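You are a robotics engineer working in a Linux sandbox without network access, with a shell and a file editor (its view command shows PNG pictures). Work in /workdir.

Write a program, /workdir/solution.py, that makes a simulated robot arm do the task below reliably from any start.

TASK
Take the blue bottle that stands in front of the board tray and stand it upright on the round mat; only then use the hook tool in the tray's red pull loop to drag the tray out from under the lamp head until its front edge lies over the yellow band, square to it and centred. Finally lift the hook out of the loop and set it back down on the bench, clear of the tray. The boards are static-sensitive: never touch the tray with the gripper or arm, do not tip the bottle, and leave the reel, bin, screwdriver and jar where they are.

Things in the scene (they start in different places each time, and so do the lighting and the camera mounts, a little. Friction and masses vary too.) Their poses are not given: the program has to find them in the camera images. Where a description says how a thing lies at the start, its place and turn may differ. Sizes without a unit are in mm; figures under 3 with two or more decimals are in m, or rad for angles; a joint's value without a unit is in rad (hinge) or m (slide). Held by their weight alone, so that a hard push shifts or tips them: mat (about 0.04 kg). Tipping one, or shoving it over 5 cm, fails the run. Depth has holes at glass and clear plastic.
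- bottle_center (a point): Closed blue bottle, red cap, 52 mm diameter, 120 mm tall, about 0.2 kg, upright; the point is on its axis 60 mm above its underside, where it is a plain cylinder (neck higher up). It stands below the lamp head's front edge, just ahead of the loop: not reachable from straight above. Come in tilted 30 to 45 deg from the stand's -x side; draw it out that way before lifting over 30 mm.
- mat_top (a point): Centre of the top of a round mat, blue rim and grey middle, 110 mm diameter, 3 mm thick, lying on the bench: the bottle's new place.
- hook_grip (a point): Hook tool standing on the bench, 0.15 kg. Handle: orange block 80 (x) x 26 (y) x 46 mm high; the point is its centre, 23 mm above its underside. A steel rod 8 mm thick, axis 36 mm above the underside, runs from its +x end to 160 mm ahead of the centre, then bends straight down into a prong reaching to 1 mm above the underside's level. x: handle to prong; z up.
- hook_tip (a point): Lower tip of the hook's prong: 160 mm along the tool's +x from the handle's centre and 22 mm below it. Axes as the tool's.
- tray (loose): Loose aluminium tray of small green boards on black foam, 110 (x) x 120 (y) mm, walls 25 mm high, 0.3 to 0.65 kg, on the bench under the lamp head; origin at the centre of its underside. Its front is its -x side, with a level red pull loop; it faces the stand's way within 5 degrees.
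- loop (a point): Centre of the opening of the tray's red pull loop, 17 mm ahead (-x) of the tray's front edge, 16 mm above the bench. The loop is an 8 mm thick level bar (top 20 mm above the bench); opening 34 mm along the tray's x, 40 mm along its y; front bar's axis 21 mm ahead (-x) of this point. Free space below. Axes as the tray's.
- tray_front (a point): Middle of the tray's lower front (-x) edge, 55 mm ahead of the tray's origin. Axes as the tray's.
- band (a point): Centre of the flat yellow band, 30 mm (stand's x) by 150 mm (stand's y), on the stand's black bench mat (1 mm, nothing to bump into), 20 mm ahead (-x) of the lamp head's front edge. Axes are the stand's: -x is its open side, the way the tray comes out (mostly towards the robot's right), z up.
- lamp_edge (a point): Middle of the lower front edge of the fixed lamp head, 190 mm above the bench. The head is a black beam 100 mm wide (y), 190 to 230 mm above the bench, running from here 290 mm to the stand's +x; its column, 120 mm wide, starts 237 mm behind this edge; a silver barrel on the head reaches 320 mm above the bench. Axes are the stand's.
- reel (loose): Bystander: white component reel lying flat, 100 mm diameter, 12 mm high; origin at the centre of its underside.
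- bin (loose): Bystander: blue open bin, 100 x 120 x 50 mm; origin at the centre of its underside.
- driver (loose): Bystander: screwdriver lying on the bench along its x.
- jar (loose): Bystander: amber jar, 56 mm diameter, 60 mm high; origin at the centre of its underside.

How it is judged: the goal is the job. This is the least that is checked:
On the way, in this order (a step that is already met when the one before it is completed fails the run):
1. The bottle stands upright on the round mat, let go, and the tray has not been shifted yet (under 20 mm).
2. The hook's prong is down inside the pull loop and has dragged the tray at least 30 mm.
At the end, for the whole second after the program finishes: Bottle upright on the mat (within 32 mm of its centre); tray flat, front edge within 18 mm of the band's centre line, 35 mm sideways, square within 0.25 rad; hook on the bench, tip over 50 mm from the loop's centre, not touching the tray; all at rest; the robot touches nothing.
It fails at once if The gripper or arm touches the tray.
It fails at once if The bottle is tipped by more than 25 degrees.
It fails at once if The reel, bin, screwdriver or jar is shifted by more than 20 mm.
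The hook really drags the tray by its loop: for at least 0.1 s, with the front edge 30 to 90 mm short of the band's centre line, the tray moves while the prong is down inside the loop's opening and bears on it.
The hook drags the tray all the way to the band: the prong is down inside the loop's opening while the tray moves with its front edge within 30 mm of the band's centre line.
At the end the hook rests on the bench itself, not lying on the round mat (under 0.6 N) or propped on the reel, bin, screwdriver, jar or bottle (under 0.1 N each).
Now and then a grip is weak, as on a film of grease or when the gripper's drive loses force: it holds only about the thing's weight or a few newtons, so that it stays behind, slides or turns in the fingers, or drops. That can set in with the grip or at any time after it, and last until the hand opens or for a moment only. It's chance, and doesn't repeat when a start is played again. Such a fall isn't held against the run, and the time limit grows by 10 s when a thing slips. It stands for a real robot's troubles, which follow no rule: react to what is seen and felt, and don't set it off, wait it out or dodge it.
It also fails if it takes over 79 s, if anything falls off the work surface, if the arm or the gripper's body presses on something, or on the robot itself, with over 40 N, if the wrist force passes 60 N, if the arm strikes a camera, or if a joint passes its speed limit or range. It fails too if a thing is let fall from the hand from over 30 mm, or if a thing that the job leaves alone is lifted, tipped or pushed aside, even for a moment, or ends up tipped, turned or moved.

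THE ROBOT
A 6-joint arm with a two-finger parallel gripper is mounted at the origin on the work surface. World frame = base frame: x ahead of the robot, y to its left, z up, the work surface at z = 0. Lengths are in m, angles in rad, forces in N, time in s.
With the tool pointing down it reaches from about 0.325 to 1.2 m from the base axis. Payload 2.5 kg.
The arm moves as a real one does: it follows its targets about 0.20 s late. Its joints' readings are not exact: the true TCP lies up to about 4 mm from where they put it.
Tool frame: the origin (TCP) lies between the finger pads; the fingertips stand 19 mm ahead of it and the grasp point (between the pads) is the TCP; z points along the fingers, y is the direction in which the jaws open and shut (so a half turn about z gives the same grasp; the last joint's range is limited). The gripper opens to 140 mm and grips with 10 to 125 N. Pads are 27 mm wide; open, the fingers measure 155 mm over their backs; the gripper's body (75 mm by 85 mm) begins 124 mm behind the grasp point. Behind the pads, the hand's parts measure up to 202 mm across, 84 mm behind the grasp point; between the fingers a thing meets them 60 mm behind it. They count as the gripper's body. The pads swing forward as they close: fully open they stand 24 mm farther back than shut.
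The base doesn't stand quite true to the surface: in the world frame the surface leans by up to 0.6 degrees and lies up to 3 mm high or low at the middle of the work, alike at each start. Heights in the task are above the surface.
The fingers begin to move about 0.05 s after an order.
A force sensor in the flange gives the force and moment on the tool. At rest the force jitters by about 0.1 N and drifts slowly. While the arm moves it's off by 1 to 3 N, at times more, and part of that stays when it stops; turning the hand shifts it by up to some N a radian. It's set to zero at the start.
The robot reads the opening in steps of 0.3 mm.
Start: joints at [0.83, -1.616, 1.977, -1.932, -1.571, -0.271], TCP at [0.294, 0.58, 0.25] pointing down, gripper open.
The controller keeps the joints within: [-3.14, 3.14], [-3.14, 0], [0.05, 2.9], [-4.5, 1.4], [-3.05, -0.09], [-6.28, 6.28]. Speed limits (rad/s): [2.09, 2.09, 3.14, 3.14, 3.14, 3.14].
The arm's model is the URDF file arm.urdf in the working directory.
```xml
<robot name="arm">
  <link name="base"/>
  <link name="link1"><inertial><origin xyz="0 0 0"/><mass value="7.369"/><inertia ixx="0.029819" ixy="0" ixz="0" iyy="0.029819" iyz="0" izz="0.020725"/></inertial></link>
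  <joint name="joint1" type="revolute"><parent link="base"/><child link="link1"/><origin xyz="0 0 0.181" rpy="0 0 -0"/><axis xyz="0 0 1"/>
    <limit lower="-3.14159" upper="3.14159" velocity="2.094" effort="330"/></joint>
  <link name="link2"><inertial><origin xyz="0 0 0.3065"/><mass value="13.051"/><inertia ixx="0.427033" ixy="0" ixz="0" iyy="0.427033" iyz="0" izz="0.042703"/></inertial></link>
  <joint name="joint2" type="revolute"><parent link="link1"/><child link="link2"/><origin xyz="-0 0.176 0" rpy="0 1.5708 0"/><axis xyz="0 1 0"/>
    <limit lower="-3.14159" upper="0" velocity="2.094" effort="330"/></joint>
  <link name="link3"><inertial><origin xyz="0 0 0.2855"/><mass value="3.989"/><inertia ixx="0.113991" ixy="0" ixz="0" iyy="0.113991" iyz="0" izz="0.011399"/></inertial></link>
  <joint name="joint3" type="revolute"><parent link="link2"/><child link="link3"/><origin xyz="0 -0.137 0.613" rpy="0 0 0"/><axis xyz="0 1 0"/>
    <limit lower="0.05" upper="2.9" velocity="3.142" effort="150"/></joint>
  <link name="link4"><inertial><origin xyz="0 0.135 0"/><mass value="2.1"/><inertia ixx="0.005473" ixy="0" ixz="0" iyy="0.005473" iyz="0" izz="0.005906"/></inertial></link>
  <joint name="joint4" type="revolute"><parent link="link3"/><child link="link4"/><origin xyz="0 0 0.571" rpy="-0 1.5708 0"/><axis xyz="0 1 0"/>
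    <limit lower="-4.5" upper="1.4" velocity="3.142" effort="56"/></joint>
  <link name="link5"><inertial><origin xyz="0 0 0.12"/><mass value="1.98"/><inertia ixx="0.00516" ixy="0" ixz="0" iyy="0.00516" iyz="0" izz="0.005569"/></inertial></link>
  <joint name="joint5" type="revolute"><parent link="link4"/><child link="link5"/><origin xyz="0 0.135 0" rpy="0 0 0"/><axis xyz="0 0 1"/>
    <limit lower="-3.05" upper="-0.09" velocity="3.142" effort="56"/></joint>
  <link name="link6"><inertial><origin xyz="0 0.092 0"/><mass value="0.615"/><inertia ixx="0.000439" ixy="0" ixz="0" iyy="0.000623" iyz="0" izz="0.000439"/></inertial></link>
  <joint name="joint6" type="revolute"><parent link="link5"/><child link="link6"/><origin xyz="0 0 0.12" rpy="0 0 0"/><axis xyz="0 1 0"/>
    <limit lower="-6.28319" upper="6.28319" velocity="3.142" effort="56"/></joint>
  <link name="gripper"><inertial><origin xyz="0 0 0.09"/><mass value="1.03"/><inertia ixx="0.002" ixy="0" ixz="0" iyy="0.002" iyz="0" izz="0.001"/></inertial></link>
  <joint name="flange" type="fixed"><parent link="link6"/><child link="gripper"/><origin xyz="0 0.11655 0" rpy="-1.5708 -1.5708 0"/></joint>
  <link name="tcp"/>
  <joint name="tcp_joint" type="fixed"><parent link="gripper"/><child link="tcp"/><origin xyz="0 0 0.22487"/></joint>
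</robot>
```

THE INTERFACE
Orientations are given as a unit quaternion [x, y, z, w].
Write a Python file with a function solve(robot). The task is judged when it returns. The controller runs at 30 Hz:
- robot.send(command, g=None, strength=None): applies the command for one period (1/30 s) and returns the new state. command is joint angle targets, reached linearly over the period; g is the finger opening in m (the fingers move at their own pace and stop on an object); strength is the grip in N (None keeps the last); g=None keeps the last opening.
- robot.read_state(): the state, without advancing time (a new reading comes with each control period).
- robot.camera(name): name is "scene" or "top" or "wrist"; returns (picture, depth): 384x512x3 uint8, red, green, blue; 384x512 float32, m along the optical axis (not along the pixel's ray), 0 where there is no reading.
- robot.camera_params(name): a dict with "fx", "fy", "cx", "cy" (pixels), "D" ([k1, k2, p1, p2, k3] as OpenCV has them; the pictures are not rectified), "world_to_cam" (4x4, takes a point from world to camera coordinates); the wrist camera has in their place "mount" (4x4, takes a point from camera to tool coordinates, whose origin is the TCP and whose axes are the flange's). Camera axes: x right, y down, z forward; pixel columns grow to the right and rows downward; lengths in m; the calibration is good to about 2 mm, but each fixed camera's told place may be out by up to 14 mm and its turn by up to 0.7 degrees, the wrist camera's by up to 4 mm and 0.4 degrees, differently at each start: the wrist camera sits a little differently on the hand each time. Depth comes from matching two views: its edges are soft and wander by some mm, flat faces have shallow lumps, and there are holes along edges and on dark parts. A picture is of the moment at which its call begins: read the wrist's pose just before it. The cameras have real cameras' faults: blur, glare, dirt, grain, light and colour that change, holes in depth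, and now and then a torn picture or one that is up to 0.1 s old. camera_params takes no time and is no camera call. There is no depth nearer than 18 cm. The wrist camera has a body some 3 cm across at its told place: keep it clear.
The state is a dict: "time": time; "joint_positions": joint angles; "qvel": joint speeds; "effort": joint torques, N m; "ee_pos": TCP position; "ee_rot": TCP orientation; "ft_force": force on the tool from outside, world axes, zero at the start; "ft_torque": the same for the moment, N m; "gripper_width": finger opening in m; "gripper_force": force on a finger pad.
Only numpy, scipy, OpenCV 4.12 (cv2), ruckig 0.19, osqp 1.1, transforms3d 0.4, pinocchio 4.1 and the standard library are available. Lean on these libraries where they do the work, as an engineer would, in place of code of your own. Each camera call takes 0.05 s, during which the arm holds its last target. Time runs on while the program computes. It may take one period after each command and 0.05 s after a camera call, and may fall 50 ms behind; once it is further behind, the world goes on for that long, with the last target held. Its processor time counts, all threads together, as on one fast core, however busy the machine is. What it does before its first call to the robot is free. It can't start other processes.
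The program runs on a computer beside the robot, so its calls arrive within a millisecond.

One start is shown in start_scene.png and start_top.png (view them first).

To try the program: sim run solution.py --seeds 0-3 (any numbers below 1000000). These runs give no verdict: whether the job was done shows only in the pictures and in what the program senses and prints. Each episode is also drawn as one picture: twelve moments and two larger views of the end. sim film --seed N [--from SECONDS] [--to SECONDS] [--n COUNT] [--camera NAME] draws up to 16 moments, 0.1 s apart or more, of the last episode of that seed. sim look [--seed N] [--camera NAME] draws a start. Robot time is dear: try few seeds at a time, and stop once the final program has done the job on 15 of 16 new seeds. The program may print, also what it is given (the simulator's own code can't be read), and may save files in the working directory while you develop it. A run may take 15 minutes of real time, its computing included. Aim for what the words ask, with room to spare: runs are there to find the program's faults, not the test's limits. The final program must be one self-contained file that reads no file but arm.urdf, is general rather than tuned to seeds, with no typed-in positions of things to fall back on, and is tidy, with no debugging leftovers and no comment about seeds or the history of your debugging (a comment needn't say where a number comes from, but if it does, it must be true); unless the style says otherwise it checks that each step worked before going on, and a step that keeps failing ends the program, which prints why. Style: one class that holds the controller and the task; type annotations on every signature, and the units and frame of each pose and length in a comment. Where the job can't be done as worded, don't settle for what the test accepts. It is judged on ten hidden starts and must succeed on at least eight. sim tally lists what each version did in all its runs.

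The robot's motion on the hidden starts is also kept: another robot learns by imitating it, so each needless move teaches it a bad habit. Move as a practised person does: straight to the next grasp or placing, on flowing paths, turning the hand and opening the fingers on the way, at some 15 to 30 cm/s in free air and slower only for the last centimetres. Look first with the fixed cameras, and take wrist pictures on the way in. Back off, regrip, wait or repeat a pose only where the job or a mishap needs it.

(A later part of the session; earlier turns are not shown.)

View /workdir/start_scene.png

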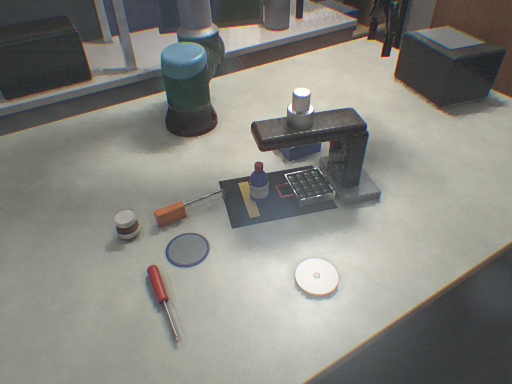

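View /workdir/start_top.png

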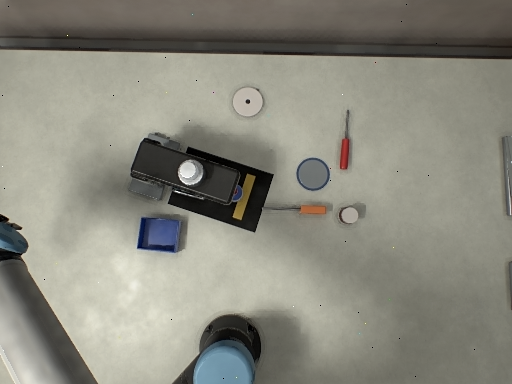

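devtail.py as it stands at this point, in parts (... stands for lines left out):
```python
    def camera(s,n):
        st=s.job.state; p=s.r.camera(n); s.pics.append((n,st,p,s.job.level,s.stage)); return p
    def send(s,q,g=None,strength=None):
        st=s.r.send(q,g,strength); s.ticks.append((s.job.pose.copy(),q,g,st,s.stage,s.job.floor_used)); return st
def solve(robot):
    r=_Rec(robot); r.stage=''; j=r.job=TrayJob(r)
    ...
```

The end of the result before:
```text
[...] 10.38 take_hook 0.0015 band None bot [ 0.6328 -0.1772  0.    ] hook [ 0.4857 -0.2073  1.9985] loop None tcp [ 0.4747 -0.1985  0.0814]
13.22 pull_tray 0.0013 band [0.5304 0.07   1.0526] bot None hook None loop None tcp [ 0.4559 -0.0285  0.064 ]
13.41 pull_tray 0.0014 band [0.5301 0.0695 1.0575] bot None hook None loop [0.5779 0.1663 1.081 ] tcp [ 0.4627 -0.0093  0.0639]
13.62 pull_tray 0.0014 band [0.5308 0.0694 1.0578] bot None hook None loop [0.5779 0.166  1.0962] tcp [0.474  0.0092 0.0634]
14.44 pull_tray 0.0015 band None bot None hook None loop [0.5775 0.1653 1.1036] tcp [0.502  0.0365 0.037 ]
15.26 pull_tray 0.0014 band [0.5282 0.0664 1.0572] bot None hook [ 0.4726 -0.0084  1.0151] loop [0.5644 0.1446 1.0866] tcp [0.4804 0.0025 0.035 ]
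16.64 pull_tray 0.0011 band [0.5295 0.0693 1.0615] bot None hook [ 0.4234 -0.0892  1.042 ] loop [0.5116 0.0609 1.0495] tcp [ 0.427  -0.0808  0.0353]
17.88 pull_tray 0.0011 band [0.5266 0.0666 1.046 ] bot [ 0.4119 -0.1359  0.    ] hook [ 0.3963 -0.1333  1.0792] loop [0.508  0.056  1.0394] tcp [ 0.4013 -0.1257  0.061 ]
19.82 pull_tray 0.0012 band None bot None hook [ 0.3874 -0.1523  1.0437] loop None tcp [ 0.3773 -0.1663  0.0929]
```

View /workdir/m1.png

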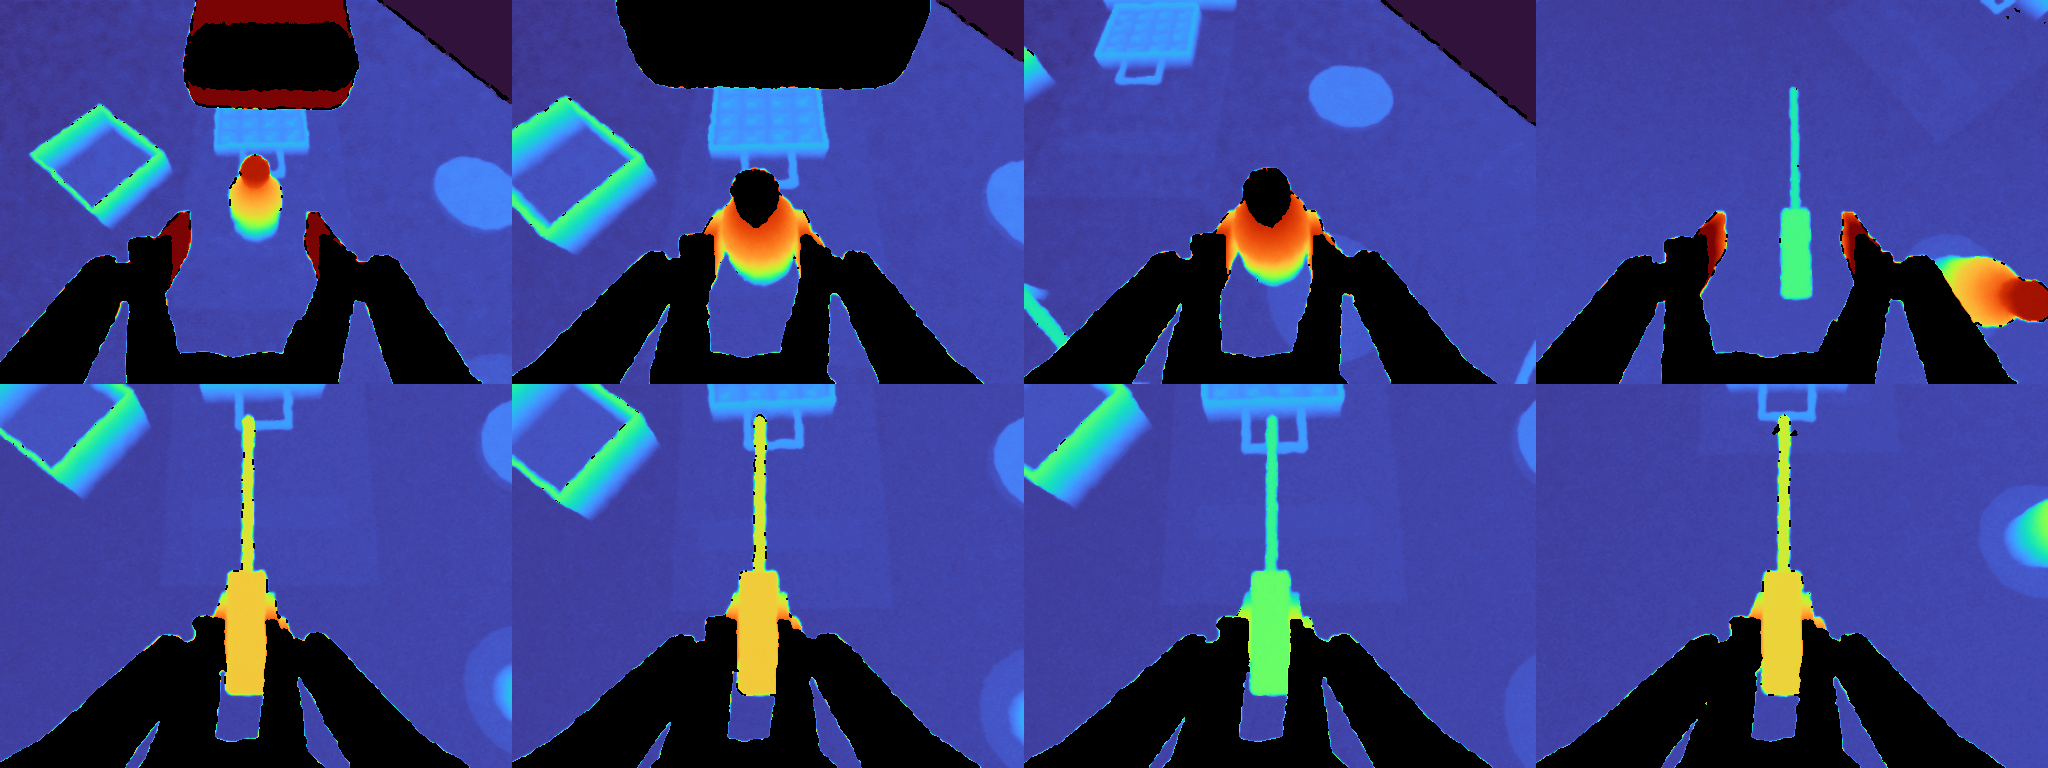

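```bash
cd /workdir; cp solution.py v1.py; python3 - <<'E'
s=open('solution.py').read()
def rep(a,b):
    global s
    assert a in s,a
    s=s.replace(a,b)
def between(a,b,new):
    global s
    i=s.index(a);k=s.index(b,i) if b else len(s)
    s=s[:i]+new+s[k:]

between('PERIOD = 1','# Corners of convex','''PERIOD = 1 / 30  # s
CAMERA_TIME = 0.05  # s
FAST, NEAR, DRAG, SLOW, TOUCH = 0.28, 0.15, 0.10, 0.06, 0.015  # m/s
ACCELERATION = 0.7  # m/s^2
POSE_SCALE = np.array([1, 1, 1, 0.18, 0.25])  # m of path per m or rad of each pose entry
MARGIN = 0.025  # m, clearance that routes aim for
BLOCKED = 12.0  # m, length plus crowding above which a route counts as blocked
FORCE_LIMIT, LANDING_FORCE = 30.0, 5.0  # N, at the wrist
BOTTLE_STRENGTH, HOOK_STRENGTH, LANDING_STRENGTH = 35.0, 70.0, 10.0  # N, of the grip
ATTEMPTS = 4

YELLOW, ORANGE, RED = (53, 19), (22, 14), (0, 17)  # hue and its tolerance, degrees

# Lengths in m; heights are above the thing's underside, lifts above the bench.
BOTTLE_RADIUS = 0.026
BOTTLE_GRIP_HEIGHT = 0.057
BOTTLE_OPENING = 0.085
BOTTLE_LIFT = 0.020
MAT_RADIUS, MAT_HEIGHT = 0.055, 0.003
HANDLE_WIDTH, HANDLE_HEIGHT = 0.026, 0.046
HOOK_REACH = 0.160  # handle's centre to prong
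HOOK_GRIP = np.array([0.010, 0, 0.030])  # where the TCP goes, hook frame
HOOK_OPENING = 0.056
HOOK_LIFT, HOOK_DRAG_LIFT = 0.034, 0.005
LOOP_TO_FRONT = 0.017  # opening's centre to the tray's front edge
LOOP_SLACK = 0.013  # opening's centre to the prong's axis when it bears on the front bar
TRAY_LEVER = 0.085  # prong on the front bar to the tray's centre
TRAY_TRAIL = 0.110  # prong on the front bar to the point about which the dragged tray swings

BOTTLE_TILT = np.radians(42)
HOOK_TILTS = np.radians(np.arange(26, 7, -2))  # best first

''')
between("        self.floor = 0.0","    # ---------------------------------------------------------------- cameras",'''        self.floors: list[float] = []  # m, bench top in the levelled base frame, by wrist view
        self.floor = 0.0  # m, their running median, eased in for the arm's targets
        self.pose = np.zeros(5)  # last target
        self.shift = np.zeros(5)  # correction of the running path's poses, from wrist views
        self.opening = self.state["gripper_width"]  # m, last order
        self.strength = BOTTLE_STRENGTH  # N, last order
        self.held_width: float | None = None  # m, the jaws' opening on the thing in hand
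        self.hook_hold = np.zeros(4)  # the TCP in the hook frame (m), and the hand's tilt to it
        self.stand, self.bottle, self.mat, self.hook, self.loop = np.zeros((5, 3))  # places
        self.stand_sightings: list[Array] = []  # places, from wrist views
        self.loop_sightings: list[Array] = []  # places, since the tray last moved
        self.bystanders: list[Array] = []  # solids

''')
s=s.replace("self.floor_used","self.floor")
rep('''        camera = dict(self.robot.camera_params(name))
''','''        camera = dict(self.robot.camera_params(name))
        camera["offset"] = np.zeros(2)  # m, bench frame: correction of a fixed camera's place
''')
rep('''        if name != "wrist":
            turn''','''        if name == "wrist":
            self.floors.append(centre[2])
        else:
            turn''')
rep('''(frame[:3, 3] - centre)
''','''(frame[:3, 3] - centre) + [*camera["offset"], 0]
''')
rep('''        return View(camera=camera, frame=frame, tool=tool, floor=centre[2], normal=normal,
                    points=cv2.transform(cloud, frame[:3]), valid=depth > 0,
''','''        return View(camera=camera, frame=frame, hand=hand, normal=normal,
                    depth=depth, valid=depth > 0, points=cv2.transform(cloud, frame[:3]),
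''')
rep('''        tool[2, 3] -= centre[2]
''','''        hand = self.pose_of(tool, centre[2])
''')
rep('''            if len(xy) < 12:
''','''            if len(xy) < 12 or mask[[0, -1]].any() or mask[:, [0, -1]].any():
''')
between('''        guess = np.median(view.points[cap & top]''','''        wall = wall[::''','''        guess = np.r_[np.median(view.points[cap & top], 0)[:2], 0.0]
        bottle = self.fit_bottle(view, guess[:2])
        return guess if bottle is None else bottle

    def fit_bottle(self, view: View, guess: Array) -> Array | None:
        """The place of the bottle from its upright wall, near a guess (m, bench xy)."""
        wall = view.points[self.region(view, (0.028, 0.068), guess, 0.04)][:, :2]
        sight = (guess - view.frame[:2, 3]) / np.linalg.norm(guess - view.frame[:2, 3])
        wall = wall[(wall - guess) @ sight < -0.004].astype(float)
        if len(wall) < 30:
            return None
''')
rep('''        return np.r_[least_squares(misfit, guess, loss="cauchy", f_scale=0.002, max_nfev=15).x, 0]
''','''        fit = least_squares(misfit, guess.astype(float), loss="cauchy", f_scale=0.002, max_nfev=15)
        return np.r_[fit.x, 0]
''')
between("    def find_loop(","    def find_bystanders",'''    def find_hook_hold(self, view: View) -> Array | None:
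        """How the hook sits in the hand (laid out as hook_hold), from the top of handle and rod."""
        near = self.region(view, (0.008, 0.3), view.hand, 0.17)
        points = to_local(view.hand[[0, 1, 3]], view.points[near]) - [0, 0, view.hand[2]]
        orange = (abs(view.hue[near] - ORANGE[0]) < 2 * ORANGE[1]) & (view.chroma[near] > 0.1)
        central = abs(points[:, 1]) < 0.009
        top = points[orange & central & (abs(points[:, 0]) < 0.09) & (points[:, 2] > -0.018)]
        if len(top) < 300:
            return None
        line = cv2.fitLine(top[::5, ::2] * 1000, cv2.DIST_HUBER, 0, 0.1, 0.002).ravel()
        pitch = float(np.arctan(line[1] / line[0]))

        def side_view(rows: Array) -> Array:
            return to_local(np.array([0, 0, pitch]), rows[:, ::2])

        def front_edge() -> Array:
            x, z = side_view(top).T
            return np.array([np.percentile(x[z >= np.median(z) - 0.003], 99), np.median(z)])

        x, z = (side_view(points) - front_edge() + [0, 0.007]).T
        rod = central & (x > 0.04) & (x < 0.115) & (abs(z) < 0.007)
        sideways = 0.0
        if rod.sum() > 60:
            pitch += np.median(z[rod] / (x[rod] + 0.04))
            sideways = np.median(points[rod, 1])
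        x, z = front_edge()
        return np.array([0.04 - x, -sideways, HANDLE_HEIGHT - z, view.hand[4] - pitch])

    def find_loop(self, view: View) -> Array | None:
        """The place of the pull loop, anywhere along the tray's way."""
        region = self.region(view, (0.004, 0.028), to_bench(self.stand, [0.05, 0]), 0.13)
        loop = self.locate(view, RED, region, LOOP_CORNERS, self.stand[2])
        return loop if loop is not None and abs(loop[2] - self.stand[2]) < 0.6 else None

    def track_stand(self, view: View) -> None:
        """Refine the places of the band and of the resting loop, if a wrist view shows them."""
        def in_sight(place: Array, corners: Array) -> bool:
            pixels = self.project(view, to_bench(place, corners))
            return bool((pixels > 0).all() and (pixels < [512, 205]).all())  # above the fingers

        if in_sight(self.loop, LOOP_CORNERS):
            loop = self.find_loop(view)
            if loop is not None:
                self.loop_sightings.append(loop)
                self.loop = np.median(self.loop_sightings[-3:], 0)
        if in_sight(self.stand, BAND_CORNERS):
            region = self.region(view, (-0.008, 0.008), self.stand, 0.1)
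            stand = self.locate(view, YELLOW, region, BAND_CORNERS, self.stand[2])
            if stand is not None:
                self.stand_sightings.append(stand)
                self.stand = np.median(self.stand_sightings[-5:], 0)

''')
rep('''    def bottle_solids(self) -> list[Array]:
        """Solids of the bottle where it stands."""
        return [cylinder(self.bottle, BOTTLE_RADIUS, 0.088), cylinder(self.bottle, 0.014, 0.123)]
''','''    @staticmethod
    def bottle_solids(place: Array) -> list[Array]:
        """Solids of the bottle standing at a place."""
        return [cylinder(place, BOTTLE_RADIUS, 0.088), cylinder(place, 0.014, 0.123)]

    def mat_solids(self) -> list[Array]:
        """Solids of the mat and the bottle on it."""
        return [cylinder(self.mat, MAT_RADIUS, MAT_HEIGHT)] + self.bottle_solids(self.bottle)
''')
rep('''        self.floor = self.floor = self.look("wrist").floor
''','''        self.floors.clear()
        self.look("wrist")
        self.floor = self.floors[0]
''')
between('''        for view, stand in stands:
            view.frame''','''    def inverse(''','''        for view, stand in stands:
            offset = self.stand[:2] - stand[:2]
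            view.camera["offset"] += offset
            view.frame[:2, 3] += offset
            view.points[..., :2] += offset

        self.mat = first_seen("mat", map(self.find_mat, (top, scene)))
        self.hook = first_seen("hook", map(self.find_hook, (top, scene)))
        self.bottle = first_seen(
            "bottle", (self.find_bottle(view, self.stand, 0.1) for view in (scene, top)))
        self.bystanders = self.find_bystanders(top)
        loop = self.find_loop(scene)
        # An unseen loop is looked for behind the bottle; it is never entered without a sighting.
        behind = self.bottle + [*to_bench(self.stand * [0, 0, 1], [0.075, 0]), self.stand[2]]
        self.loop, self.loop_sightings = (behind, []) if loop is None else (loop, [loop])

    def move_map(self, offset: Array) -> None:
        """Shift all that the fixed cameras found, and their places, by an offset (m, bench xy)."""
        offsets = [self.cameras[name]["offset"] for name in ("top", "scene")]
        for thing in [self.stand, self.mat, self.hook, self.loop] + self.bystanders + offsets:
            thing[:2] += offset

    def search(self, name: str, find: Callable[[View], Array | None]) -> Array:
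        """A thing's place from the first camera that shows it, the arm being at rest."""
        return first_seen(name, (find(self.look(camera)) for camera in ("wrist", "scene", "top")))

    # ---------------------------------------------------------------- arm

    def pose_of(self, tool: Array, floor: float) -> Array:
        """The pose of a tool_frame over a bench top at floor (m, levelled base frame)."""
        yaw = self.nearest_yaw(np.arctan2(tool[0, 1], -tool[1, 1]))
        return np.r_[tool[:3, 3] - [0, 0, floor], yaw, np.arcsin(tool[2, 0])]

    def measured_pose(self) -> Array:
        """The pose as the joints read now."""
        return self.pose_of(self.tool_frame(), self.floor)

    def nearest_yaw(self, yaw: float) -> float:
        """The same heading, within a half turn of the hand's."""
        return self.pose[3] + wrap(yaw - self.pose[3])

''')
rep("lowerPositionLimit + 0.12, self.model.upperPositionLimit - 0.12","lowerPositionLimit + 0.1, self.model.upperPositionLimit - 0.1")
between("    def follow(","    # ---------------------------------------------------------------- routes",'''    def follow(self, waypoints: Sequence[Array], watch: Callable[[View], None] | None = None,
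               last: float = np.inf, landing: float = 0.0) -> None:
        """Move along waypoints in one flowing motion.

        Over the last stretch (m), watch is handed wrist views, and may set self.shift to correct
        the rest of the path. Over the final landing (m) the grip is light, so that the load
        cannot be pressed hard on the bench, and the motion ends when it is felt to land.
        """
        path = rounded(waypoints, 0.001)
        lengths, times = arc_length(path), self.timing(path)
        clock = np.arange(-2 * PERIOD, times[-1] + 3 * PERIOD, PERIOD)
        poses = uniform_filter1d(interpolate(clock, times, path[:, :5]), 5, axis=0, mode="nearest")
        self.shift, shift = np.zeros(5), np.zeros(5)
        forces, pad_forces = [self.state["ft_force"]], []
        force_limit = max(FORCE_LIMIT, np.linalg.norm(forces[0]) + 10)
        now, next_look = clock[0], 0.25
        while now < clock[-1]:
            left = lengths[-1] - np.interp(now, times, lengths)
            looking = watch is not None and now >= next_look and 0.02 < left < last
            # The target leads before a picture and catches up after it, so the arm flows on.
            now += PERIOD + looking * CAMERA_TIME / 2
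            ease = PERIOD / np.clip((clock[-1] - now) / 3, PERIOD, 0.2)
            shift = shift + ease * (self.shift - shift)
            self.floor += ease * (np.median(self.floors[-3:]) - self.floor)
            if left < landing:
                self.strength = LANDING_STRENGTH
            self.command(interpolate(now, clock, poses) + shift)

            forces.append(self.state["ft_force"])
            pad_forces.append(self.state["gripper_force"])
            if left < landing and forces[-1][2] - np.median(forces[-9:], 0)[2] > LANDING_FORCE:
                self.pose = self.measured_pose() + [0, 0, 0.001, 0, 0]
                return
            if np.linalg.norm(forces[-1]) > force_limit:
                self.command(self.measured_pose())
                raise RuntimeError("the hand met something")
            if self.held_width and self.state["gripper_width"] < self.held_width - 0.004:
                raise RuntimeError("the load slipped from the fingers")
            if self.held_width and len(pad_forces) > 2 and max(pad_forces[-3:]) < self.strength / 3:
                raise RuntimeError("the grip lost its force")
            if looking:
                watch(self.look("wrist"))
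                now += CAMERA_TIME / 2
                next_look = now + (0.12 if left < 0.13 else 0.25)

    def grip(self, width: float, strength: float) -> None:
        """Close on a thing of a known width (m) with a strength (N), and check that it is held."""
        self.opening, self.strength = 0.0, strength
        pose = self.pose + [0, 0, 0.0008, 0, 0]  # gives way to the pads' forward swing
        widths = []
        while len(widths) < 6 or (np.ptp(widths[-3:]) > 0.0005 and len(widths) < 60):
            self.command(pose)
            widths.append(self.state["gripper_width"])
        if abs(widths[-1] - width) > 0.006:
            raise RuntimeError(f"the fingers closed to {widths[-1]:.3f} m, not {width:.3f} m")
        self.held_width = widths[-1]

    def release(self, opening: float) -> None:
        """Open the fingers to an opening (m), holding still until they are nearly there."""
        self.opening, self.held_width = opening, None
        for _ in range(45):
            self.command(self.pose)
            if self.state["gripper_width"] > opening - 0.008:
                return
        raise RuntimeError("the fingers do not open")

    def still_holding(self) -> bool:
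        """Whether the thing last gripped is still between the fingers."""
        return self.held_width is not None and self.state["gripper_width"] > 0.015

''')
between('''        gaps = (gaps - np.tile''','''    def choose(''','''        gaps = (gaps.reshape(len(poses), len(spheres), -1) - spheres[:, 3:]).min(1)
        return 0.4 * float(np.sum(np.maximum(1 - gaps / MARGIN, 0) ** 4))

''')
between("    def hook_pose(",None,'''    # ---------------------------------------------------------------- bottle

    def bottle_spheres(self) -> Array:
        """Spheres (tool frame) of the hand holding the bottle."""
        return self.loaded_spheres(BOTTLE_SPHERES, [0, 0, BOTTLE_GRIP_HEIGHT], BOTTLE_TILT,
                                   2 * BOTTLE_RADIUS)

    def bottle_on_mat(self) -> bool:
        """Whether the bottle was last seen standing well within the mat."""
        return bool(np.linalg.norm((self.bottle - self.mat)[:2]) < 0.021)

    def bottle_spot(self) -> Array:
        """The mat's centre (m, bench xy), or beside it if the hand needs the room at the hook."""
        grasp = self.hook_grasp(HOOK_TILTS[0])
        descent = np.linspace(grasp, grasp + [0, 0, 0.06, 0, 0], 5)
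        hand = self.hand_spheres(HOOK_OPENING)
        spots = self.mat[:2] + rings((0.007, 0.014), 8)
        costs = [20 * np.linalg.norm(spot - self.mat[:2])
                 + self.crowding(descent, hand, self.bottle_solids(spot)) for spot in spots]
        return spots[np.argmin(costs)]

    def take_bottle(self) -> None:
        """Come in tilted from the stand's open side and grip the bottle."""
        yaw = self.nearest_yaw(self.stand[2])
        goal = np.r_[self.bottle[:2], BOTTLE_GRIP_HEIGHT, yaw, BOTTLE_TILT]
        from_afar = np.linalg.norm((goal - self.pose) * POSE_SCALE) > 0.2
        sightings = []

        def watch(view: View) -> None:
            bottle = self.find_bottle(view, goal, 0.05)
            if bottle is not None:
                sightings.append(bottle)
                self.shift[:2] = np.median(sightings, 0)[:2] - goal[:2]

        tail = [waypoint(goal, FAST, back=0.19), waypoint(goal, NEAR, back=0.09),
                waypoint(goal, NEAR, back=0.03), waypoint(goal, SLOW)]
        routes = self.detours([[waypoint(self.pose, FAST)]], [tail if from_afar else tail[1:]],
                              (0, 0.05, 0.11))
        self.opening = BOTTLE_OPENING
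        solids = self.stand_solids() + self.hook_solids()
        self.follow(self.choose(routes, self.hand_spheres(self.opening), solids), watch, last=0.12)
        if sightings:
            self.bottle = np.median(sightings, 0)
            if from_afar:
                self.move_map(self.bottle[:2] - goal[:2])
        self.grip(2 * BOTTLE_RADIUS, BOTTLE_STRENGTH)

    def place_bottle(self) -> None:
        """Draw the bottle out from under the lamp head and stand it on the mat."""
        gripped, start = self.look("wrist"), self.pose
        body = self.region(gripped, (0.04, 0.1), start, BOTTLE_RADIUS)
        body = cv2.erode(body.astype(np.uint8), np.ones((5, 15))) > 0

        def shifted(view: View) -> bool:
            change = abs(view.depth - gripped.depth)[body & view.valid]
            return len(change) > 50 and np.median(change) > 0.004

        def watch(view: View) -> None:
            if shifted(view) and shifted(self.look("wrist")):
                raise RuntimeError("the bottle moved in the fingers")
            if np.linalg.norm((view.hand - start)[:2]) > 0.07:
                self.track_stand(view)

        lifted = [waypoint(start, SLOW), waypoint(start, NEAR, back=0.012, up=BOTTLE_LIFT - 0.009)]
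        under_lamp = to_local(self.stand, start[:2])[0] > -0.01
        exits = [(-0.045, 0), (-0.02, -0.085), (-0.02, 0.085)] if under_lamp else [(-0.01, 0)]
        heads = []
        for xy in to_bench(start[[0, 1, 3]], exits):
            out = np.r_[xy, start[2:]]
            heads.append(lifted + [waypoint(out, FAST, up=BOTTLE_LIFT)])
            heads.append(heads[-1] + [waypoint(out, FAST, back=0.01, up=0.058)])
        goal = np.r_[self.bottle_spot(), gripped.hand[2] + MAT_HEIGHT, start[3:]]
        tails = [descent(goal, height) for height in (BOTTLE_LIFT, 0.06)]
        solids = self.stand_solids() + self.hook_solids()
        route = self.choose(self.detours(heads, tails, (0, 0.03)), self.bottle_spheres(), solids)
        self.follow(route, watch, landing=0.003)
        self.release(BOTTLE_OPENING)

    def move_bottle(self) -> None:
        """Step: get the bottle onto the mat."""
        if self.bottle_on_mat():
            return
        self.take_bottle()
        self.place_bottle()
        self.bottle = self.search("upright bottle", partial(self.fit_bottle, guess=self.pose[:2]))
        if not self.bottle_on_mat():
            raise RuntimeError("the bottle does not stand on the mat")

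    def recover_bottle(self) -> None:
        """Stand the bottle on the nearest free spot, let go, and find it again."""
        if self.still_holding():
            height = max(self.pose[2] - BOTTLE_GRIP_HEIGHT, 0.005)
            routes = [[waypoint(self.pose, SLOW)]
                      + descent(np.r_[xy, BOTTLE_GRIP_HEIGHT, self.pose[3:]], height, SLOW / 2)
                      for xy in self.measured_pose()[:2] + rings((0.03, 0.06), 8)]
            solids = self.stand_solids() + self.hook_solids()
            self.follow(self.choose(routes, self.bottle_spheres(), solids), landing=height)
        self.back_off(BOTTLE_OPENING, back=0.09)
        self.bottle = self.search("upright bottle",
                                  partial(self.find_bottle, around=self.pose, radius=0.4))

    def back_off(self, opening: float, back: float = 0.0, up: float = 0.0) -> None:
        """Open the fingers (m) and, if they are down among things, draw them back and up (m)."""
        self.release(opening)
        if self.pose[2] < 0.09:
            self.follow([waypoint(self.pose, NEAR), waypoint(self.pose, FAST, back, up)])
        self.settle()

    # ---------------------------------------------------------------- hook and tray

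    def hook_spheres(self, opening: float) -> Array:
        """Spheres (tool frame) of the hook and the hand around it at an opening (m)."""
        return self.loaded_spheres(HOOK_SPHERES, self.hook_hold[:3], self.hook_hold[3], opening)

    def hook_grasp(self, tilt: float) -> Array:
        """The pose that grips the hook where it stands."""
        return np.r_[to_bench(self.hook, HOOK_GRIP), self.nearest_yaw(self.hook[2]), tilt]

    def hook_pose(self, prong: Array, yaw: float) -> Array:
        """The pose that stands the held hook at a yaw with its prong at a point (m, bench xy)."""
        grip = to_bench(np.r_[prong[:2], yaw], self.hook_hold[:3] - [HOOK_REACH, 0, 0])
        return np.r_[grip, yaw, self.hook_hold[3]]

    def prong(self) -> Array:
        """Where the last target puts the held hook's prong (m, bench xy)."""
        return to_bench(self.pose[[0, 1, 3]], [HOOK_REACH, 0] - self.hook_hold[:2])

    def prong_in_loop(self) -> bool:
        """Whether the held hook's prong is within the loop's opening, seen from above."""
        return bool((abs(to_local(self.loop, self.prong())) < 0.021).all())

    def tray_on_band(self) -> bool:
        """Whether the tray was last seen with its front edge over the band, square and centred."""
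        front = to_local(self.stand, to_bench(self.loop, [LOOP_TO_FRONT, 0]))
        return bool((abs(front) < [0.010, 0.022]).all() and abs(self.loop[2] - self.stand[2]) < 0.2)

    def hook_parked(self) -> bool:
        """Whether the hook was last seen standing on the bare bench, clear of the loop."""
        spheres = to_bench(self.hook, HOOK_SPHERES)
        gaps = distances(spheres, np.array(self.stand_solids() + self.mat_solids())) - spheres[:, 3:]
        from_loop = np.linalg.norm(spheres[:, :2] - self.loop[:2], axis=1)
        return bool(gaps.min() > 0.002 and from_loop.min() > 0.062)

    def check_hook_hold(self, view: View) -> None:
        """Fail if a wrist view, and a second one, show that the hook has moved in the fingers."""
        def shifted(shot: View) -> bool:
            hold = self.find_hook_hold(shot)
            return hold is None or (abs(hold - self.hook_hold) > [0.005, 0.008, 0.004, 0.04]).any()

        if shifted(view) and shifted(self.look("wrist")):
            raise RuntimeError("the hook moved in the fingers")

    def take_hook(self) -> None:
        """Grip the handle, leaning back from the prong: clear of the lamp, the prong in view."""
        goals = (self.hook_grasp(tilt) for tilt in HOOK_TILTS)
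        goal = next((g for g in goals if self.reachable(np.linspace(self.pose, g, 5))), None)
        if goal is None:
            raise RuntimeError("the hook is out of reach")
        sightings = []

        def watch(view: View) -> None:
            self.opening = HOOK_OPENING
            hook = self.find_hook(view) if view.hand[2] < 0.15 else None
            if hook is not None and abs(wrap(hook[2] - goal[3])) < 0.3:
                sightings.append(np.r_[hook[:2], self.nearest_yaw(hook[2])])
                self.hook = np.median(sightings[-3:], 0)
                self.shift = self.hook_grasp(goal[4]) - goal

        heads = [[waypoint(self.pose, NEAR)]]
        tail = [waypoint(goal, NEAR, up=0.07), waypoint(goal, NEAR, up=0.03), waypoint(goal, SLOW)]
        if np.linalg.norm(self.pose[:2] - self.bottle[:2]) < BOTTLE_RADIUS:
            heads = [heads[0] + [waypoint(self.pose, FAST, back=back)] for back in (0.09, 0.13)]
        if np.linalg.norm((goal - self.pose) * POSE_SCALE) > 0.1:
            tail.insert(0, waypoint(goal, FAST, up=0.125))
        hand = self.hand_spheres((self.opening + HOOK_OPENING) / 2)
        solids = self.stand_solids() + self.mat_solids()
        self.follow(self.choose(self.detours(heads, [tail], (0, 0.05)), hand, solids), watch, 0.125)
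        self.grip(HANDLE_WIDTH, HOOK_STRENGTH)
        self.hook_hold = first_seen("hook in the hand",
                                    (self.find_hook_hold(self.look("wrist")) for _ in range(3)))

    def hitch(self) -> float:
        """Where on the front bar (m, loop's y) a straight pull to the band squares the tray."""
        x, y = to_local(self.stand, self.loop[:2])
        way = max(x + LOOP_TO_FRONT, 0.03)
        skew = (self.loop[2] - self.stand[2]) / np.expm1(way / TRAY_TRAIL)
        return float(np.clip(-TRAY_LEVER * (y / way + skew), -0.007, 0.007))

    def drag_end(self, hitch: float) -> Array:
        """Where the prong (m, bench xy) is when the tray, pulled at a hitch, lies on the band."""
        return to_bench(self.stand, [-LOOP_TO_FRONT - LOOP_SLACK, hitch])

    def drag_yaw(self) -> float:
        """The hook's yaw for the drag: along the stand, or swung aside to give the hand room."""
        swings = np.linspace(-0.6, 0.6, 9)
        spheres, solids = self.hook_spheres(HANDLE_WIDTH), self.stand_solids() + self.mat_solids()
        costs = []
        for swing in swings:
            ends = [self.hook_pose(xy, self.stand[2] + swing) for xy in (self.loop, self.drag_end(0))]
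            poses = np.linspace(*ends, 9) + [0, 0, HOOK_DRAG_LIFT, 0, 0]
            costs.append(0.1 * abs(swing) + self.crowding(poses, spheres, solids))
        return self.nearest_yaw(self.stand[2] + swings[np.argmin(costs)])

    def enter_loop(self) -> None:
        """Carry the hook in under the lamp head and lower its prong into the loop."""
        yaw, aim = self.drag_yaw(), to_bench(self.loop, [-0.002, self.hitch()])

        def watch(view: View) -> None:
            self.check_hook_hold(view)
            if abs(wrap(view.hand[3] - yaw)) < 0.15:
                self.track_stand(view)
                self.shift[:2] = to_bench(self.loop, [-0.002, self.hitch()]) - aim

        heads = [[waypoint(self.pose, SLOW), waypoint(self.pose, FAST, up=up)]
                 for up in (HOOK_LIFT, 0.08, 0.145)]
        tails = []
        for heading in (yaw, yaw - np.copysign(2 * np.pi, yaw - self.pose[3])):
            goal = self.hook_pose(aim, heading)
            before = self.hook_pose(to_bench(np.r_[aim, yaw], [-0.08, 0]), heading)
            tails += [[waypoint(before, 0.2, up=up), waypoint(goal, SLOW, up=HOOK_LIFT),
                       waypoint(goal, SLOW, up=HOOK_DRAG_LIFT)] for up in (HOOK_LIFT, 0.08)]
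        solids = self.stand_solids() + self.mat_solids()
        routes = self.detours(heads, tails, (0, 0.05))
        self.follow(self.choose(routes, self.hook_spheres(HANDLE_WIDTH), solids), watch)

    def pull_tray(self) -> None:
        """Step: drag the tray to the band with the hook's prong in its loop."""
        if self.tray_on_band():
            return
        if not self.loop_sightings:
            self.refind_loop()
        if not self.still_holding():
            self.take_hook()
        if not self.prong_in_loop():
            self.enter_loop()
        for _ in range(2):
            yaw, hitch = self.pose[3], to_local(self.loop, self.prong())[1]
            start, end = self.hook_pose(self.prong(), yaw), self.hook_pose(self.drag_end(hitch), yaw)
            self.follow([waypoint(self.pose, SLOW),
                         waypoint(0.9 * start + 0.1 * end, SLOW, up=HOOK_DRAG_LIFT),
                         waypoint(0.6 * start + 0.4 * end, DRAG, up=HOOK_DRAG_LIFT),
                         waypoint(end, DRAG, up=HOOK_DRAG_LIFT)], self.check_hook_hold)
            self.settle()
            self.refind_loop()
            if self.tray_on_band():
                return
            if not self.prong_in_loop():
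                break
        raise RuntimeError("the tray has not come to the band")

    def refind_loop(self) -> None:
        """Find the loop afresh, forgetting where it was."""
        self.loop = self.search("loop", self.find_loop)
        self.loop_sightings = [self.loop]

    def hook_set_down(self, prongs: Array, swings: Sequence[float]) -> list[Array]:
        """The best route to stand the hook down: prong at one of prongs (m, bench xy), swung."""
        head = [waypoint(self.pose, SLOW)]
        if self.pose[2] < self.hook_hold[2] + HOOK_LIFT - 0.005:
            free = (self.prong() + self.loop[:2]) / 2 if self.prong_in_loop() else self.prong()
            head.append(waypoint(self.hook_pose(free, self.pose[3]), NEAR, up=HOOK_LIFT + 0.003))
        routes = [head + descent(self.hook_pose(prong, self.pose[3] + swing), HOOK_LIFT - 0.003)
                  for prong, swing in product(prongs, swings)
                  if np.linalg.norm(prong - self.loop[:2]) > 0.075]
        solids = self.stand_solids() + self.mat_solids()
        return self.choose(routes, self.hook_spheres(HOOK_OPENING), solids)

    def park_hook(self) -> None:
        """Step: lift the hook out of the loop and stand it on the bench, clear of everything."""
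        if not self.still_holding():
            if self.hook_parked():
                return
            self.take_hook()
        ahead = [xy for xy in rings((0.085, 0.125), 16) if xy[0] < -0.02]
        route = self.hook_set_down(to_bench(self.loop, ahead), np.linspace(-1, 1, 9))
        self.follow(route, self.check_hook_hold, landing=0.003)
        self.back_off(HOOK_OPENING, up=0.07)
        self.hook = self.search("standing hook", self.find_hook)
        if not self.hook_parked():
            raise RuntimeError("the hook does not stand clear")

    def move_tray(self) -> None:
        """Step: get the tray onto the band and the hook back onto the bench."""
        self.pull_tray()
        self.park_hook()

    def recover_hook(self) -> None:
        """Stand the hook on the nearest free spot, let go, and find it and the loop again."""
        if self.still_holding():
            height = max(self.pose[2] - self.hook_hold[2], 0.005)
            if height < 0.015 or self.prong_in_loop():
                route = descent(np.r_[self.pose[:2], self.hook_hold[2], self.pose[3:]], height, SLOW / 2)
            else:
                route = self.hook_set_down(self.prong() + rings((0.03, 0.06, 0.1), 8), (0,))
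                route[-3][5] = SLOW / 2
            self.follow(route, landing=min(height, HOOK_LIFT - 0.01))
        self.back_off(HOOK_OPENING, up=0.07)
        self.hook = self.search("standing hook", self.find_hook)
        self.refind_loop()

    # ---------------------------------------------------------------- the job

    def run(self) -> None:
        """Do the steps in order, recovering from mishaps; stop at a step that keeps failing."""
        steps = (("find the things", self.survey, None),
                 ("move the bottle", self.move_bottle, self.recover_bottle),
                 ("move the tray", self.move_tray, self.recover_hook))
        for name, step, recover in steps:
            for attempt in range(ATTEMPTS):
                try:
                    if attempt and recover:
                        recover()
                    step()
                    break
                except RuntimeError as trouble:
                    print(f"Attempt {attempt + 1} to {name} failed: {trouble}.")
            else:
                print(f"Stopping: could not {name}.")
                return
        print("Done: bottle on the mat, tray on the band, hook on the bench.")


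def solve(robot: Any) -> None:
    """Entry point."""
    TrayJob(robot).run()
''')
rep('''        descent = np.linspace(grasp, grasp''','''        poses = np.linspace(grasp, grasp''');rep("self.crowding(descent, hand","self.crowding(poses, hand")
rep('''def arc_length(''','''def descent(goal: Array, height: float, speed: float = NEAR) -> list[Array]:
    """Waypoints that come down on a pose from a height (m), slowing from a speed (m/s)."""
    return [waypoint(goal, speed, up=height), waypoint(goal, TOUCH, up=0.002), waypoint(goal, TOUCH)]


def rings(radii: Sequence[float], count: int) -> Array:
    """Offsets (m, xy): none, then count of them around each radius."""
    angles = np.arange(count) * 2 * np.pi / count
    return np.array([(0, 0)] + [(r * np.cos(a), r * np.sin(a)) for r in radii for a in angles])


def arc_length(''')
between("        bows = [(0, 0)]","            middle =",'''        for head, tail, bow, rise in product(heads, tails, rings((0.05, 0.11), 6), rises):
''')
rep("from itertools","from functools import partial\nfrom itertools")
open('solution.py','w').write(s)

s=open('devtail.py').read()
rep("s.job.floor_used","s.job.floor")
rep("        finally:\n            _pk","""            L=lambda st,p: np.r_[to_local(st,to_bench(p,[.017,0]))*1000,p[2]-st[2]].round(2)
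            print('AUDIT own front',L(j.stand,j.loop),'tilt %.0f'%np.degrees(j.hook_hold[3]),'hold',j.hook_hold[:3],'tip-loop %.0f'%(1e3*np.linalg.norm(to_bench(j.hook,[.16,0])-j.loop[:2])))
            lp,m,b=j.find_loop(v),j.find_mat(v),j.find_bottle(v,j.mat,.1)
            print('AUDIT scene front',lp is not None and L(j.stand,lp),'bottle-mat',m is not None and b is not None and ((b-m)[:2]*1000).round(0))
        finally:
            _pk""")
open('devtail.py','w').write(s)
E
cat > t.py <<'E'
from rep import *
for j,v,sg,t in views(0):
    if sg=='pull_tray':
        c=time.process_time();print('%.2f'%t,j.find_hook_hold(v),time.process_time()-c)
    if sg=='place_bottle':
        if t<5.5:
            g=v;body=j.region(g,(.04,.1),v.hand,.026);body=cv2.erode(body.astype('u1'),np.ones((5,15)))>0
        print(body.sum(),np.median(abs(v.depth-g.depth)[body&v.valid]))
E
OMP_NUM_THREADS=1 python3 t.py
```

```text
2291 0.0
2291 0.00032512844
2291 0.0003349185
13.22 [0.012  0.001  0.0302 0.4239] 0.004316953000000012
13.41 [0.0126 0.0012 0.0302 0.4238] 0.004126754000000066
13.62 [0.0281 0.001  0.0302 0.4241] 0.0041601520000000836
14.44 [0.0372 0.0012 0.0302 0.4242] 0.005103744999999993
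15.26 [0.012  0.0009 0.0302 0.424 ] 0.004430333000000175
16.64 [0.0127 0.0009 0.0302 0.4241] 0.0061876949999999376
17.88 [0.0126 0.0011 0.0303 0.4244] 0.0047133790000000175
19.82 None 0.002339988000000126
```

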